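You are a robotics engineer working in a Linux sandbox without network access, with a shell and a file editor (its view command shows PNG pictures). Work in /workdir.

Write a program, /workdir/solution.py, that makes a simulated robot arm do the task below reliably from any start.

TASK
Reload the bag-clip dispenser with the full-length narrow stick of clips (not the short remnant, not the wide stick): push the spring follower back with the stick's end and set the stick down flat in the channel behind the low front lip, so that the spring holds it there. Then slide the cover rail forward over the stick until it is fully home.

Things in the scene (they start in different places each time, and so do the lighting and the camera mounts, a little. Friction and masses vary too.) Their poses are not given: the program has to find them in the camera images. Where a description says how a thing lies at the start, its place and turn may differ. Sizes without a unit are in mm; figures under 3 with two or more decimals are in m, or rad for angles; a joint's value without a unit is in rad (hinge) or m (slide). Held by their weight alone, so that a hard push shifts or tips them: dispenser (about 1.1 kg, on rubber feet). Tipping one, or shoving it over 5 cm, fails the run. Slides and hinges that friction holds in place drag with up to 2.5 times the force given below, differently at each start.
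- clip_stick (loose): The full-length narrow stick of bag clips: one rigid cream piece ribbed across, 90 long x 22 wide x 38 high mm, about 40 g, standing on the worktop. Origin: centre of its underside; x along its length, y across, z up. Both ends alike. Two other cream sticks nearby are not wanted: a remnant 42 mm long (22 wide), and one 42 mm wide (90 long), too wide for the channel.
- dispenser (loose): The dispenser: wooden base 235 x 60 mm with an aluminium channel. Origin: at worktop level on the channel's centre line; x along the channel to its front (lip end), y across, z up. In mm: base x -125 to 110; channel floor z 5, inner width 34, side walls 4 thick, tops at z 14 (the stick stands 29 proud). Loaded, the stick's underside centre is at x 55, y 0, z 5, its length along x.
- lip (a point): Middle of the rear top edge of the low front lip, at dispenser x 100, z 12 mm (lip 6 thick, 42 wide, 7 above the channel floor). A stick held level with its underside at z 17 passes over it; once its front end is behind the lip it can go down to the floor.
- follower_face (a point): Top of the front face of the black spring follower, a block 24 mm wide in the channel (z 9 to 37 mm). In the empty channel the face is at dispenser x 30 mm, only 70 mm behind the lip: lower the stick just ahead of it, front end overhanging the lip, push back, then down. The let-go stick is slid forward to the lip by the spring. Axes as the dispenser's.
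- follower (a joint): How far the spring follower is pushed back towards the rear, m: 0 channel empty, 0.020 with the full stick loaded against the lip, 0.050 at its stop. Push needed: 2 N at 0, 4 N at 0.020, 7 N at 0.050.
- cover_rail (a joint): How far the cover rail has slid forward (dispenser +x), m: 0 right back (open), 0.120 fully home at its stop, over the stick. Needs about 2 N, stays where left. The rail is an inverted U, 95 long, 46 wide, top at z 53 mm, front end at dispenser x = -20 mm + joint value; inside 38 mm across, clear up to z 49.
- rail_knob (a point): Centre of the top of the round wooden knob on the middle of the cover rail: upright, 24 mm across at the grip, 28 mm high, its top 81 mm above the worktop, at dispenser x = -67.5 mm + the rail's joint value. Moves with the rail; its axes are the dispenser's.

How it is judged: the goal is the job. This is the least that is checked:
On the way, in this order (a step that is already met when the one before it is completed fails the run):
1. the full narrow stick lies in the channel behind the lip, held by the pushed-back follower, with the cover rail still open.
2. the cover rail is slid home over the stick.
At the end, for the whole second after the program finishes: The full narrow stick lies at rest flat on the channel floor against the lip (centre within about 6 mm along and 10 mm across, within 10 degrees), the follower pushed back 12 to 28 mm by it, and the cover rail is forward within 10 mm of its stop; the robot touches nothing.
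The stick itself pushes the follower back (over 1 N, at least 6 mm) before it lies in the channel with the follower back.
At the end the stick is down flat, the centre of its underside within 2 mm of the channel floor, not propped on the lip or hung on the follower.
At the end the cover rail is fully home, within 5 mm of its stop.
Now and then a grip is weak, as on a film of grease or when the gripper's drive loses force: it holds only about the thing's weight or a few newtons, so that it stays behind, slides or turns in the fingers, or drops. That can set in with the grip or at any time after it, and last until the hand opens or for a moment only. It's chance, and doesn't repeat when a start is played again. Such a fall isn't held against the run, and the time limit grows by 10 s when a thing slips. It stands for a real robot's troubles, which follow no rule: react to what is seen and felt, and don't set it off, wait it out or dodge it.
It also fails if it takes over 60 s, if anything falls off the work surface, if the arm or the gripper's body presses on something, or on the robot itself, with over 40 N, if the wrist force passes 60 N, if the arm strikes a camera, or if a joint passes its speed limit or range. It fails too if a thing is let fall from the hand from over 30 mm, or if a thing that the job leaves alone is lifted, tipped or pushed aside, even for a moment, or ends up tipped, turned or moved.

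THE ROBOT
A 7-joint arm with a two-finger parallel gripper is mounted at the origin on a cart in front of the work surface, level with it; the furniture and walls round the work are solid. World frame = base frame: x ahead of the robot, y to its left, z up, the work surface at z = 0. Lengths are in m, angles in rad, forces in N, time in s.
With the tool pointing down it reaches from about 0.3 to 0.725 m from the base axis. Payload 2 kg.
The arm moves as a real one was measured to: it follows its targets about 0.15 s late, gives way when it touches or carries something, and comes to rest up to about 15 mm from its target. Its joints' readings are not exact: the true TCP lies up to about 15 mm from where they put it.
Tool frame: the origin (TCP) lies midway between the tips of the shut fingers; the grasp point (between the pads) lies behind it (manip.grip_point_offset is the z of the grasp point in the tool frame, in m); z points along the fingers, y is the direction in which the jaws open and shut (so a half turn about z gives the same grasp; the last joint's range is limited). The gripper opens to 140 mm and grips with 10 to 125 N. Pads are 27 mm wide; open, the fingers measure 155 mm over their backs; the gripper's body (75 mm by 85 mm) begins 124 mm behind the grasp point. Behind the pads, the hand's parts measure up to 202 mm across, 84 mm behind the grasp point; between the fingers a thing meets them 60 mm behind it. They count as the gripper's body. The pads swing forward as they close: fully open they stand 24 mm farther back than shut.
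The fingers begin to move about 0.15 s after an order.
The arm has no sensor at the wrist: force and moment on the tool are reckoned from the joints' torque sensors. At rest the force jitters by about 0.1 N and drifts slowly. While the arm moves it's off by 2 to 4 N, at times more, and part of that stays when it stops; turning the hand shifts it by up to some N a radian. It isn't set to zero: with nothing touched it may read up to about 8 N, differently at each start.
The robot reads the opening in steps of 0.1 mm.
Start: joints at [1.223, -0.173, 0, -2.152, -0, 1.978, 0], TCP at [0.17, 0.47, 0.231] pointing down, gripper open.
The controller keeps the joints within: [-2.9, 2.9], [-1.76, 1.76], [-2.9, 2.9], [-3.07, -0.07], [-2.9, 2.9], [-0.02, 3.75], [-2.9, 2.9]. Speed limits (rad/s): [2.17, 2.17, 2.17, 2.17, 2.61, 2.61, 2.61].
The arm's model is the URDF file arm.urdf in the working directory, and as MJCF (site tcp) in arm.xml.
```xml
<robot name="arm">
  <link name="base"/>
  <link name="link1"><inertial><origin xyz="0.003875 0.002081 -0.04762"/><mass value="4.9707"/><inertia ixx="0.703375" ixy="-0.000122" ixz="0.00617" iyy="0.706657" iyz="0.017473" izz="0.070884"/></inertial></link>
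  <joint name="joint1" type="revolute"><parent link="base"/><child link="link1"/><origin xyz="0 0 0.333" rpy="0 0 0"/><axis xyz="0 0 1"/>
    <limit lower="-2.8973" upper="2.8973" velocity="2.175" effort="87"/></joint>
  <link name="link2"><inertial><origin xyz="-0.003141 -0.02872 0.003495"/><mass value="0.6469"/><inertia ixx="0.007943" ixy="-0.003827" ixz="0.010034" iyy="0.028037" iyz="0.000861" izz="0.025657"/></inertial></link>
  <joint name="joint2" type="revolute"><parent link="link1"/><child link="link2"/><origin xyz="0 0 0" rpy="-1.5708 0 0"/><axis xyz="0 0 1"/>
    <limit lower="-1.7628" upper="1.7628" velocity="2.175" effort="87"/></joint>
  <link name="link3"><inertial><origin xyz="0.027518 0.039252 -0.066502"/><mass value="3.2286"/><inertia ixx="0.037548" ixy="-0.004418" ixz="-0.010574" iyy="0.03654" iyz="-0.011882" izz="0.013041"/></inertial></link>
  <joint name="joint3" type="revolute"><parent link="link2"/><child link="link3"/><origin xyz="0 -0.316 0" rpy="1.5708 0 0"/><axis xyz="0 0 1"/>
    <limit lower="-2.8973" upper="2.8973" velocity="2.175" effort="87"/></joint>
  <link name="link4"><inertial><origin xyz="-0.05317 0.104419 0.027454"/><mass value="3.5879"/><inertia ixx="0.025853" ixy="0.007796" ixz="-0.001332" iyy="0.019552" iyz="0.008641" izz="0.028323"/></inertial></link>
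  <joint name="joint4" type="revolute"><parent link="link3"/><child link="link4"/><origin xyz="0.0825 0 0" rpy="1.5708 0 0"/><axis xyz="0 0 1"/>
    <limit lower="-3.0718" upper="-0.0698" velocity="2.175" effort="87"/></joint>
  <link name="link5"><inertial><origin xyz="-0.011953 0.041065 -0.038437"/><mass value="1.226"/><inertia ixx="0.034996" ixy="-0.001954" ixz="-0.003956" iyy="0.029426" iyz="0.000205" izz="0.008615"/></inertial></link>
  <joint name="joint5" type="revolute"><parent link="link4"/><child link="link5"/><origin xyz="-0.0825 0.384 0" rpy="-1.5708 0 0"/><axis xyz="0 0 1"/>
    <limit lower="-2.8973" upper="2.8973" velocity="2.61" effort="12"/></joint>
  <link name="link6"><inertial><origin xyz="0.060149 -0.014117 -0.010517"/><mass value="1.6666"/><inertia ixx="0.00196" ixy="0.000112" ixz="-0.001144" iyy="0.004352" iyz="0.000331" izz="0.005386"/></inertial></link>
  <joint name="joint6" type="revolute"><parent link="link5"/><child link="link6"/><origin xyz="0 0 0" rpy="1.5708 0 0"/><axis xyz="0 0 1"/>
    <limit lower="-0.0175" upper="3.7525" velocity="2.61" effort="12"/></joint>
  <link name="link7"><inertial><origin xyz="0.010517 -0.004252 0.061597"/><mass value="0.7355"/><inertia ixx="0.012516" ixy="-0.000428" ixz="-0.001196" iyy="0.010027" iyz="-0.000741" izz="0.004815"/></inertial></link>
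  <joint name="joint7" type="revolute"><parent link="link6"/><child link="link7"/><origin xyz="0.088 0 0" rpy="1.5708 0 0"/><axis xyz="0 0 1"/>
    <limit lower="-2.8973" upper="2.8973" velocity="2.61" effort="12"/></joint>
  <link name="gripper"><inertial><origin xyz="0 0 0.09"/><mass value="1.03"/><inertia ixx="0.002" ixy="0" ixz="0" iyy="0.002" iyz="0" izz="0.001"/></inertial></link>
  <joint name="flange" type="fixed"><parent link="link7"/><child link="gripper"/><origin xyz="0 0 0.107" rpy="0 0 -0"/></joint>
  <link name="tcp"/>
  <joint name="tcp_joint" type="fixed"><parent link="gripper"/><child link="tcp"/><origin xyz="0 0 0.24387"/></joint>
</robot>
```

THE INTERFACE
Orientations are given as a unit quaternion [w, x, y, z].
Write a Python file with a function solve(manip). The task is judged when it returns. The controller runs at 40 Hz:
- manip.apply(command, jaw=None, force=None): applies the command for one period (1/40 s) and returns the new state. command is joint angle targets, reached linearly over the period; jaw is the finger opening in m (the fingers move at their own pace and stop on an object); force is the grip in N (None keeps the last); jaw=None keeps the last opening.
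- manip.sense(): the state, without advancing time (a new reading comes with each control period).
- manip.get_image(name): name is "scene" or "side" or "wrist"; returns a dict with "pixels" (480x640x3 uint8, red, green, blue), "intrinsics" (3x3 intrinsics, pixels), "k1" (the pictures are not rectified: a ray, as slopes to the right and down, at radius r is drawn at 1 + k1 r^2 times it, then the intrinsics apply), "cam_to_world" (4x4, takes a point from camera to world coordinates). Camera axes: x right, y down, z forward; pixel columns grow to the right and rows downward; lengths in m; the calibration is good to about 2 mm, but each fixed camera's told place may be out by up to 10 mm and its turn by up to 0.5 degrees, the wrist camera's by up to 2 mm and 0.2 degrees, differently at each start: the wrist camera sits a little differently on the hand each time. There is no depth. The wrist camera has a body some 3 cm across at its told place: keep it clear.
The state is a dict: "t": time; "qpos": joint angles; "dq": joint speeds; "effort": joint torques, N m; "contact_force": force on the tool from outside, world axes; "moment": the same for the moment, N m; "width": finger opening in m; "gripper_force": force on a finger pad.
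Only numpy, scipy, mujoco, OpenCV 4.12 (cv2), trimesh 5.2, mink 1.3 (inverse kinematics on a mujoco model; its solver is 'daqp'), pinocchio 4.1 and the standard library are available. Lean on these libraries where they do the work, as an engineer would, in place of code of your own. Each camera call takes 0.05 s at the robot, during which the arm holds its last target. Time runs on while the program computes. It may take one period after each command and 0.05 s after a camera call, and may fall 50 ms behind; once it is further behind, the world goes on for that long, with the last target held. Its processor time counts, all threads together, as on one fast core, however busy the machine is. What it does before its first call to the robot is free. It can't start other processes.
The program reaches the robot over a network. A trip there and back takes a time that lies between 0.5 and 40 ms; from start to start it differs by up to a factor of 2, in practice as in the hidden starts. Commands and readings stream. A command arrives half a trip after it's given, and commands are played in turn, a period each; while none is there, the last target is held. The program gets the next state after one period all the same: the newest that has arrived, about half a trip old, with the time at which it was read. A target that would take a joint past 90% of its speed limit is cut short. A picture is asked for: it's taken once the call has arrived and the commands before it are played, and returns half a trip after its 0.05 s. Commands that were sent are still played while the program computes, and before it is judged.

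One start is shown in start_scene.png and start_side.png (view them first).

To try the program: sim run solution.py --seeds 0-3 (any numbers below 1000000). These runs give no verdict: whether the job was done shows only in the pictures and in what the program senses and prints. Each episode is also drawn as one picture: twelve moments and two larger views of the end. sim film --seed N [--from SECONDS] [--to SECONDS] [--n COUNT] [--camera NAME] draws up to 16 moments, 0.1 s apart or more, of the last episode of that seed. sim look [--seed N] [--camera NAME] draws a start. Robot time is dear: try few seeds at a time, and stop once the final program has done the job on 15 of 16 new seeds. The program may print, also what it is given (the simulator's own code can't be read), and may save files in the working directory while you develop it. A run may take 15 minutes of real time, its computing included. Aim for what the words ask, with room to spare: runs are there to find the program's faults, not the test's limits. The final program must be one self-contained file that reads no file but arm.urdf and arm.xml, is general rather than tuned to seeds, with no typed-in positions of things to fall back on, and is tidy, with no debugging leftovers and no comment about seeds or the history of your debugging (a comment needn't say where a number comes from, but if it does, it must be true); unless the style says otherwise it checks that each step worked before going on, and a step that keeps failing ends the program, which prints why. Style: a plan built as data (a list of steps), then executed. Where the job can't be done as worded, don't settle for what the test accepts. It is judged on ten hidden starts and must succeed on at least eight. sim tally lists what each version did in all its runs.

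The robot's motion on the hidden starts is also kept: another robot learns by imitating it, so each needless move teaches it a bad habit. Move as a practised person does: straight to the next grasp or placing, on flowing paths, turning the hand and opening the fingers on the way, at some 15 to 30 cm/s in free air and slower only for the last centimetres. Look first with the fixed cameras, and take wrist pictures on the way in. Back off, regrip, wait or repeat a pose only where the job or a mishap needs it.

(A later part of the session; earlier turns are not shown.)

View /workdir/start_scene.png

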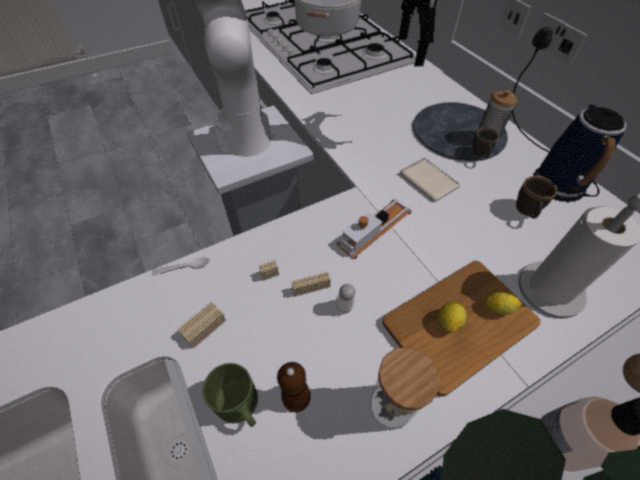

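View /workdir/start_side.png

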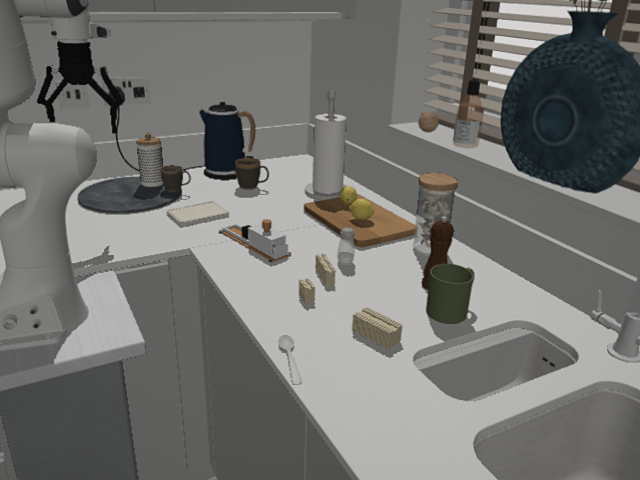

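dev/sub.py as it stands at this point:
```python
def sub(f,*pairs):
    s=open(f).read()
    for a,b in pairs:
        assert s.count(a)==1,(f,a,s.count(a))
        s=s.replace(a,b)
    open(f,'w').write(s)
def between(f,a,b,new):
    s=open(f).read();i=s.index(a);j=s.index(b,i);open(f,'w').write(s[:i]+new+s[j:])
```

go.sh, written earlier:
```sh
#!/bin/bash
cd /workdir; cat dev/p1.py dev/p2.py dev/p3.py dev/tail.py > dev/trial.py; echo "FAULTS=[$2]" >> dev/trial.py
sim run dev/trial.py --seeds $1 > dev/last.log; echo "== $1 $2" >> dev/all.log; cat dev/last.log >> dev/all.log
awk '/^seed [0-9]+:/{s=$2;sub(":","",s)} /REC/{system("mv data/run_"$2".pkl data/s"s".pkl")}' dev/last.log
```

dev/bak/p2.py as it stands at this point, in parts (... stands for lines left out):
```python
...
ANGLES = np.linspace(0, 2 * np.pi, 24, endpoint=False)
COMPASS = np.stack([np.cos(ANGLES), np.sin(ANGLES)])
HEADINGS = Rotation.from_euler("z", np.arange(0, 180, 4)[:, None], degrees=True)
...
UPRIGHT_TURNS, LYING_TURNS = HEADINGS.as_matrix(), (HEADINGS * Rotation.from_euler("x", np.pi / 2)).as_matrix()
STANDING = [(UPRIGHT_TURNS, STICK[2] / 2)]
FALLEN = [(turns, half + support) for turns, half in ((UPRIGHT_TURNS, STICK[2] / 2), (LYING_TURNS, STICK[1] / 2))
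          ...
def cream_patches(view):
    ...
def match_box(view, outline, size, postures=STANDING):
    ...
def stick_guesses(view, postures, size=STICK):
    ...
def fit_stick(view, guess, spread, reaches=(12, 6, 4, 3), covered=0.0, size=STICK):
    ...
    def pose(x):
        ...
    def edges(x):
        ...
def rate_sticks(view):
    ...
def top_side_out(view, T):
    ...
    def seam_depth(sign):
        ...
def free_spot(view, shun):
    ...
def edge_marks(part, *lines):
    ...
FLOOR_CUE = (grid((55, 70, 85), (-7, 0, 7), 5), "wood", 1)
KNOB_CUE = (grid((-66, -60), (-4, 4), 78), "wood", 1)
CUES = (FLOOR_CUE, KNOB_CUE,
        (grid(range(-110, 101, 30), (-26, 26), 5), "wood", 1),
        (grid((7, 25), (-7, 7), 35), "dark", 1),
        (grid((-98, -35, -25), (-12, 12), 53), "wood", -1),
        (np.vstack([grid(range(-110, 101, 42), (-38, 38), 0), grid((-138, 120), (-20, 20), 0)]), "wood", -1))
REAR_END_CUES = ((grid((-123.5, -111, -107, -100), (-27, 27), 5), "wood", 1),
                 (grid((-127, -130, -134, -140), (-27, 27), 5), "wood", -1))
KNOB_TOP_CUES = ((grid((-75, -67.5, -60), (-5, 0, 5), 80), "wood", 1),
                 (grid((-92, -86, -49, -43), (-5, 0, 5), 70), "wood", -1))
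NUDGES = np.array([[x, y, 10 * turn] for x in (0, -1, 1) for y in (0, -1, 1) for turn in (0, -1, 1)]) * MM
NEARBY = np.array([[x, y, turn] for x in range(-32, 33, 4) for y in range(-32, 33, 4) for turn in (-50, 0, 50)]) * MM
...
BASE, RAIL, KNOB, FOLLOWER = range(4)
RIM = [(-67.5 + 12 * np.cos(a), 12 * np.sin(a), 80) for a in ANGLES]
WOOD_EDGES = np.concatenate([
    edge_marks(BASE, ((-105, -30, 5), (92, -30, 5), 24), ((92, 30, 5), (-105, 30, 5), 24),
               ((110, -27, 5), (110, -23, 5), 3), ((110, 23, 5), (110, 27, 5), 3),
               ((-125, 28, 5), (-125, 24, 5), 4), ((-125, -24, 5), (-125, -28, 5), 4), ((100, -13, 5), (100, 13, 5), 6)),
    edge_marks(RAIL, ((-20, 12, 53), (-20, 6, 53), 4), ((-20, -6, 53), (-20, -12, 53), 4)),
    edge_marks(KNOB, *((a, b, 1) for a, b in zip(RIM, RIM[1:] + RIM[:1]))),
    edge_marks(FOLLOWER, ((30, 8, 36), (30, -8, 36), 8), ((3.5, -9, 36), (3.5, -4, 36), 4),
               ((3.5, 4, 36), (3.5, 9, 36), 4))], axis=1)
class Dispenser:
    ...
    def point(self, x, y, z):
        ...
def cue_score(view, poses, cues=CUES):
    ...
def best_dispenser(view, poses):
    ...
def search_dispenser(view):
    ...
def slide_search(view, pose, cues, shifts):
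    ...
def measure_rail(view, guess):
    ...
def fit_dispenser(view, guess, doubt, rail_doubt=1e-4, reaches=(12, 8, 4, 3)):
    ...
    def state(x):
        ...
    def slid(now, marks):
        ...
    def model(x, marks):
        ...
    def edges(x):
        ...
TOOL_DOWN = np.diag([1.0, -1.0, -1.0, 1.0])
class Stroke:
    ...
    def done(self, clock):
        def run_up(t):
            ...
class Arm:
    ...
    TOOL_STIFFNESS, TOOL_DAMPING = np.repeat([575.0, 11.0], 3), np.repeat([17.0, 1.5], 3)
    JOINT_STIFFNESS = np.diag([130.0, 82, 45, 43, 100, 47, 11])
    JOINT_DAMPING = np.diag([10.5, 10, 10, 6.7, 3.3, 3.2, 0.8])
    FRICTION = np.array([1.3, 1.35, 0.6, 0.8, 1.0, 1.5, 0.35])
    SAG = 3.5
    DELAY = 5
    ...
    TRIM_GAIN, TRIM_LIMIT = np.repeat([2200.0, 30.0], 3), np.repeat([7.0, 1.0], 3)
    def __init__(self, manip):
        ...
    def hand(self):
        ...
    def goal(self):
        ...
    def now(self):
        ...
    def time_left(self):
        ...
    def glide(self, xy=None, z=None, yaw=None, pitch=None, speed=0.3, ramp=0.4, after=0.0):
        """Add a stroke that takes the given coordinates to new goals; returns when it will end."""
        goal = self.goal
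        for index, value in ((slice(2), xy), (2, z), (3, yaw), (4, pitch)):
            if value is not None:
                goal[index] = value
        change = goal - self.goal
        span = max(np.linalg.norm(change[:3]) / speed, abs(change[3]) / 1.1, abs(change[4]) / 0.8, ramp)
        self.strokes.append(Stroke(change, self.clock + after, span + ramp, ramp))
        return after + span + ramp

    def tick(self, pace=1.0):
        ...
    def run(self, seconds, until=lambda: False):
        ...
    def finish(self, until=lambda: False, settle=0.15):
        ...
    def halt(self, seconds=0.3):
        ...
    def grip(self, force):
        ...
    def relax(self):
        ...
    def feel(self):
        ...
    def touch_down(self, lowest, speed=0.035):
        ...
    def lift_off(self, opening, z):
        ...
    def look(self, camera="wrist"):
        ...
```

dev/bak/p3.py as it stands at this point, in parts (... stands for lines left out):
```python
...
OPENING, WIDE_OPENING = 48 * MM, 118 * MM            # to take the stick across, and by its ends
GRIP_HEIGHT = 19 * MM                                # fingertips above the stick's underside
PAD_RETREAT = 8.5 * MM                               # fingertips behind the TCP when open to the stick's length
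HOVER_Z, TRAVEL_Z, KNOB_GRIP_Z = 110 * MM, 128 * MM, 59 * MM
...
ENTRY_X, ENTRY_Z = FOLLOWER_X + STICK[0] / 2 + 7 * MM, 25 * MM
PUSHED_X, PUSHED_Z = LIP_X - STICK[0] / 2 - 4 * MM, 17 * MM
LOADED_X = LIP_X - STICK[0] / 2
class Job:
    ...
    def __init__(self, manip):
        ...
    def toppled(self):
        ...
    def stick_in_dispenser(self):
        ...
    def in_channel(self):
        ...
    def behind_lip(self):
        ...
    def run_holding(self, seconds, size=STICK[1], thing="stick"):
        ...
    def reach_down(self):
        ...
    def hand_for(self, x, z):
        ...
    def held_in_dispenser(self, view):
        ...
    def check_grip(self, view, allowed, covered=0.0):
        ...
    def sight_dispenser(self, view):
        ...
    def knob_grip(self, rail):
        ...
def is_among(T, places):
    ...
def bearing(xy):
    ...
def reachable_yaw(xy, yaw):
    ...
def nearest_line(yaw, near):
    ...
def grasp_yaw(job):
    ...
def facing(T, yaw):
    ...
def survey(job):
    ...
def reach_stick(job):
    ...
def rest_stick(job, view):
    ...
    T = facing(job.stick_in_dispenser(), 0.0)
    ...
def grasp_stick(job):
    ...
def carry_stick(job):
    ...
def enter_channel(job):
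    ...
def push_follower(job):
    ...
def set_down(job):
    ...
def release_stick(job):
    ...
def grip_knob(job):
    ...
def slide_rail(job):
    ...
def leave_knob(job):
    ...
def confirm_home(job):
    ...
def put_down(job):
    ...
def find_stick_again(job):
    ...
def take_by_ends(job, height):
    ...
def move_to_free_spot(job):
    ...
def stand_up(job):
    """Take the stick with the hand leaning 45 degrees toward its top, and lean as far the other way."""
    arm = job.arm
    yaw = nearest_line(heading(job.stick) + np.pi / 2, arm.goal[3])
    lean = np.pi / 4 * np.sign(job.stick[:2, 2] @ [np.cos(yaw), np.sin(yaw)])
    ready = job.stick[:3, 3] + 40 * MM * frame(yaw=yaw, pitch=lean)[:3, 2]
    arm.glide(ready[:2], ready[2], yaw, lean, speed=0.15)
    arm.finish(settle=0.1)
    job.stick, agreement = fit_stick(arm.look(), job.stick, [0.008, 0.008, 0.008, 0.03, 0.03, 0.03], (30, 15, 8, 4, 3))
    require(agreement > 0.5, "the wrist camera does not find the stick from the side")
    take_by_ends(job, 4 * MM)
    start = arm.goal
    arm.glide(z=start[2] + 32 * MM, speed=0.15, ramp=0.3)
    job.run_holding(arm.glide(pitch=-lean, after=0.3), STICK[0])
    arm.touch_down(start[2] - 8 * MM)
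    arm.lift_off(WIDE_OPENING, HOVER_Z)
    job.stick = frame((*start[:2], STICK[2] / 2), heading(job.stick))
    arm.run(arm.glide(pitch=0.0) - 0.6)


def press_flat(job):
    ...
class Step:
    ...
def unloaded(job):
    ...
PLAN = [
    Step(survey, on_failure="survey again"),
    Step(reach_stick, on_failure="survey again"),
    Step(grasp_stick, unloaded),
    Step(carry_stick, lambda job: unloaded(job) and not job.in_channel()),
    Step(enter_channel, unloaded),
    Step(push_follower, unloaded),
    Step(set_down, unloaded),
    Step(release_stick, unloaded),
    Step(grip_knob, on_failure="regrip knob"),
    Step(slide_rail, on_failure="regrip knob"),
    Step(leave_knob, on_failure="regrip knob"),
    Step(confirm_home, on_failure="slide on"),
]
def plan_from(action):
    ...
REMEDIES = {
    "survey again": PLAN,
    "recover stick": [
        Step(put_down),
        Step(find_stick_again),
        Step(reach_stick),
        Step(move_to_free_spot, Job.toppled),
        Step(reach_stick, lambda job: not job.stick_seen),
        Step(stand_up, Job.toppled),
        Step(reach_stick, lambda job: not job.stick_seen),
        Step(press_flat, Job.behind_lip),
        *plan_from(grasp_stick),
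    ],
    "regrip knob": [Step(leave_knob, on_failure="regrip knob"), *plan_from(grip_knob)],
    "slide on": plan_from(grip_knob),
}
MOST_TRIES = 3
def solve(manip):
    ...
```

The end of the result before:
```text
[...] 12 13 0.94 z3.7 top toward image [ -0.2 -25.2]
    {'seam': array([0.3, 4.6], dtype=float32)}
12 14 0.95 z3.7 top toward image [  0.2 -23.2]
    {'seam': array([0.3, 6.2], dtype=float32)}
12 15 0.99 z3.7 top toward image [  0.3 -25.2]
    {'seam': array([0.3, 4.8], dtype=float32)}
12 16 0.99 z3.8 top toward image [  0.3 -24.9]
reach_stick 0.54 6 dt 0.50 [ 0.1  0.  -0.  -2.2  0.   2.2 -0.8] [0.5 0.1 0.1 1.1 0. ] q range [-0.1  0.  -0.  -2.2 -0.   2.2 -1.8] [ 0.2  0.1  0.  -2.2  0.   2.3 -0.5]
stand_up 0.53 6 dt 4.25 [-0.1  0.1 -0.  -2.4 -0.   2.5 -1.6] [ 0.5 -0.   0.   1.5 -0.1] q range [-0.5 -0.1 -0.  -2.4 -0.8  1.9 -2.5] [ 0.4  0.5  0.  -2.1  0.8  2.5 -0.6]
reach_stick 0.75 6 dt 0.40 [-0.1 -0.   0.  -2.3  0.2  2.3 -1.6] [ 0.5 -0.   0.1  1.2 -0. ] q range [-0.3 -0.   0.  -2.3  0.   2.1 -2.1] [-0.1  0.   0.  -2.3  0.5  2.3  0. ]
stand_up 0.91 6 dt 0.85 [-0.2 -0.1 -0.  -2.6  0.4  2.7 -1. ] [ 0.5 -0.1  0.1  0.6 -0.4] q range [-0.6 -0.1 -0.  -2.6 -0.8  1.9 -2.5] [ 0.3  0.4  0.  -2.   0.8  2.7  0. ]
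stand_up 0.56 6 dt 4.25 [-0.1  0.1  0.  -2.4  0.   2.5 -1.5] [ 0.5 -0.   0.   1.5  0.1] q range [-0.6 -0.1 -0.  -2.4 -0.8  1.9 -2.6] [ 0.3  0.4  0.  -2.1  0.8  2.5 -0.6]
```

```bash
cd /workdir/dev && python - <<'E'
from sub import *
sub('p2.py',("abs(change[3]) / 1.1, abs(change[4]) / 0.8, ramp)","abs(change[3]) / 1.1 + abs(change[4]) / 0.8, ramp)"))
sub('p3.py',("arm.glide(pitch=0.0) - 0.6","arm.glide(pitch=0.0) - 0.4"))
E
./go.sh 13 "('push_follower',0.1,10,0.0216),('slide_rail',0.9,10,0.027)"; cat last.log;./go.sh 14 "('push_follower',0.9,10,0.0225)"; cat last.log; python show.py ip 13; cp ../pics/a.png ../pics/b.png;  python show.py ip 14
```

View /workdir/pics/b.png

View /workdir/pics/a.png

```text
seed 13: ran (17.65 s, 0.05 s of it while the program computed)
  peaks (forces smoothed over 0.04 s; joint_speed as a share of its limit): {'wrist_N': 11.87, 'joint_speed': 0.37}
  printed:
    0.07 survey
    0.30 reach_stick
          stick#3 1.00 [  1.2   0.7   2.2 -15.8  -0.2   0.4]
    3.12 grasp_stick
          stick#4 0.97 [-0.7  0.8  0.7 -1.6  0.2 -0.1]
          {'held': '[-2.1  0.8  1.3]', 'centre': '[-1.4  0.   0.6]'}
    4.61 carry_stick
          disp#5 1.00 [-1.1  2.2  4.6 14.5  0.5 -9.8 -1. ] [557.9 100.3   4.6] rail 3.0
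          stick#5 1.00 [-0.   0.   0.3  0.1  6.3 -0.5]
    7.36 enter_channel
          disp#6 0.98 [ 2.9  0.8  0.6  6.1 -0.1  0.4 -0. ] [557.7 103.3   5.2] rail 3.0
          {'rel': '[79.6 -1.  24.8]'}
          stick#6 1.00 [ 0.1  0.   0.2  0.1 11.3 -0.6]
    8.46 push_follower
          disp#7 0.86 [-0.3  0.2  0.9 -0.5  0.3 -6.7 -0. ] [557.4 103.    6.1] rail 3.0
          stick#7 0.97 [-0.8 -0.1  2.4  0.4 22.6 -0.6]
          {'rel': '[51.3 -0.5 16.7]'}
    10.00 set_down
          stick#8 0.97 [-0.7 -0.1  1.8  0.6 10.5 -0.3]
          {'rel': '[49.4  3.1  2.5]'}
    10.99 release_stick
          disp#9 0.89 [-1.  -0.1 -1.3 -1.1  1.4 -2.   0. ] [557.4 102.    4.8] rail 3.0
          stick#9 1.00 [ 0.3  2.6  0.2 13.2  4.3 -1.6]
    11.73 grip_knob
    13.11 slide_rail
          {'shift': '0.5', 'sc': '10.'}
    15.23 leave_knob
          disp#11 0.88 [ 1.3 -0.6  0.5 -2.4  0.9  3.6 -3.4] [557.3  98.7   5.3] rail 118.6
          {'shift': '-4.5', 'rail': '122.', 'scores': '[10. 10.]'}
    16.33 confirm_home
    The stick is loaded and the rail is home.
    REC 6028156321
seed 13 drawn, picture: /workdir/pics/film_83_13.png
1 run
seed 14: ran (26.3 s, 0.1 s of it while the program computed)
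  peaks (forces smoothed over 0.04 s; joint_speed as a share of its limit): {'wrist_N': 13.1, 'joint_speed': 0.45}
  printed:
    0.07 survey
    0.29 reach_stick
          stick#3 1.00 [ 1.4  0.1  3.6 26.2 -1.   0.7]
    3.71 grasp_stick
          stick#4 1.00 [ 1.  -0.   1.2  0.6  0.2 -0.7]
          {'held': '[ 0.1 -0.   1.4]', 'centre': '[-0.9  0.   0.2]'}
    5.17 carry_stick
          disp#5 0.98 [-11.5   0.    4.1  50.9   0.5  -5.1   9.5] [483.6 235.7   4.1] rail 13.5
          stick#5 1.00 [ 0.  -0.   0.5  0.2  5.2 -0.8]
    8.12 enter_channel
          disp#6 0.97 [ 3.   0.6  0.   5.7  0.8 -5.6  0. ] [482.2 238.4   4.2] rail 13.5
          {'rel': '[79.8 -1.1 25.5]'}
          stick#6 1.00 [-0.  -0.1  0.8  0.   8.3 -1. ]
    9.22 push_follower
          disp#7 0.98 [ 0.1  0.   0.1  0.9  1.9 -5.6  0. ] [482.2 238.5   4.3] rail 13.5
          stick#7 0.15 [-0.1 -0.6 -0.8  0.1 -0.   0. ]
    push_follower failed: the stick turned in the fingers. Next: recover stick.
    10.78 put_down
    13.45 find_stick_again
          stick#8 1.00 [ -0.4  -0.5  -2.4 -17.8 -92.7  -6.1]
    13.53 reach_stick
          stick#9 0.96 [ -0.9  -1.   -0.1 -16.9 -24.3  -5.3]
          disp#9 0.97 [-2.8 -0.4 -0.2 -3.6  1.3 -1.5  0. ] [483.3 235.9   4.1] rail 13.5
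          {'ribbing': '[3.6 1.  6.5]'}
          stick#9 0.98 [ 0.1 -0.1  0.4  0.1 -1.   1. ]
    14.43 confirm_upright
    14.43 grasp_stick
          stick#10 0.97 [ 2.8 -0.1  0.6  0.4 -0.   0.1]
          {'held': '[ 2.  -0.1  0.7]', 'centre': '[-0.8  0.   0.2]'}
    16.16 enter_channel
          disp#11 0.97 [2.7 0.4 0.2 3.6 0.1 1.4 0. ] [482.2 238.4   4.3] rail 13.5
          {'rel': '[80.5 -2.1 25.3]'}
          stick#11 0.97 [ 1.1  0.3 -1.6 -0.2  5.8 -0.2]
    17.25 push_follower
          disp#12 0.86 [-0.4  0.1 -0.   0.1  0.3 -1.1  0. ] [482.3 238.    4.2] rail 13.5
          stick#12 1.00 [ 0.9  0.2 -1.2  0.2 14.5 -0.2]
          {'rel': '[51.3  1.5 19.2]'}
    18.81 set_down
          stick#13 0.97 [ 0.3  0.1 -0.   0.8 27.5 -0.3]
          {'rel': '[50.9  0.8  6.5]'}
    19.82 release_stick
          disp#14 0.87 [-0.7  0.  -0.7 -2.4  0.5  0.8  0. ] [482.5 237.3   3.6] rail 13.5
          stick#14 1.00 [-0.1  0.8  1.5  7.1  7.3 -7.1]
    20.56 grip_knob
    21.86 slide_rail
          {'shift': '-0.5', 'sc': '9.6'}
    23.84 leave_knob
          disp#16 0.88 [ 0.7 -0.5  0.6 -2.7  0.9  2.2 -2.5] [483.8 234.3   4.2] rail 122.0
          {'shift': '-4.', 'rail': '124.5', 'scores': '[10.   9.9]'}
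    24.93 confirm_home
    The stick is loaded and the rail is home.
    REC 6077934629
seed 14 drawn, picture: /workdir/pics/film_84_14.png
1 run
```

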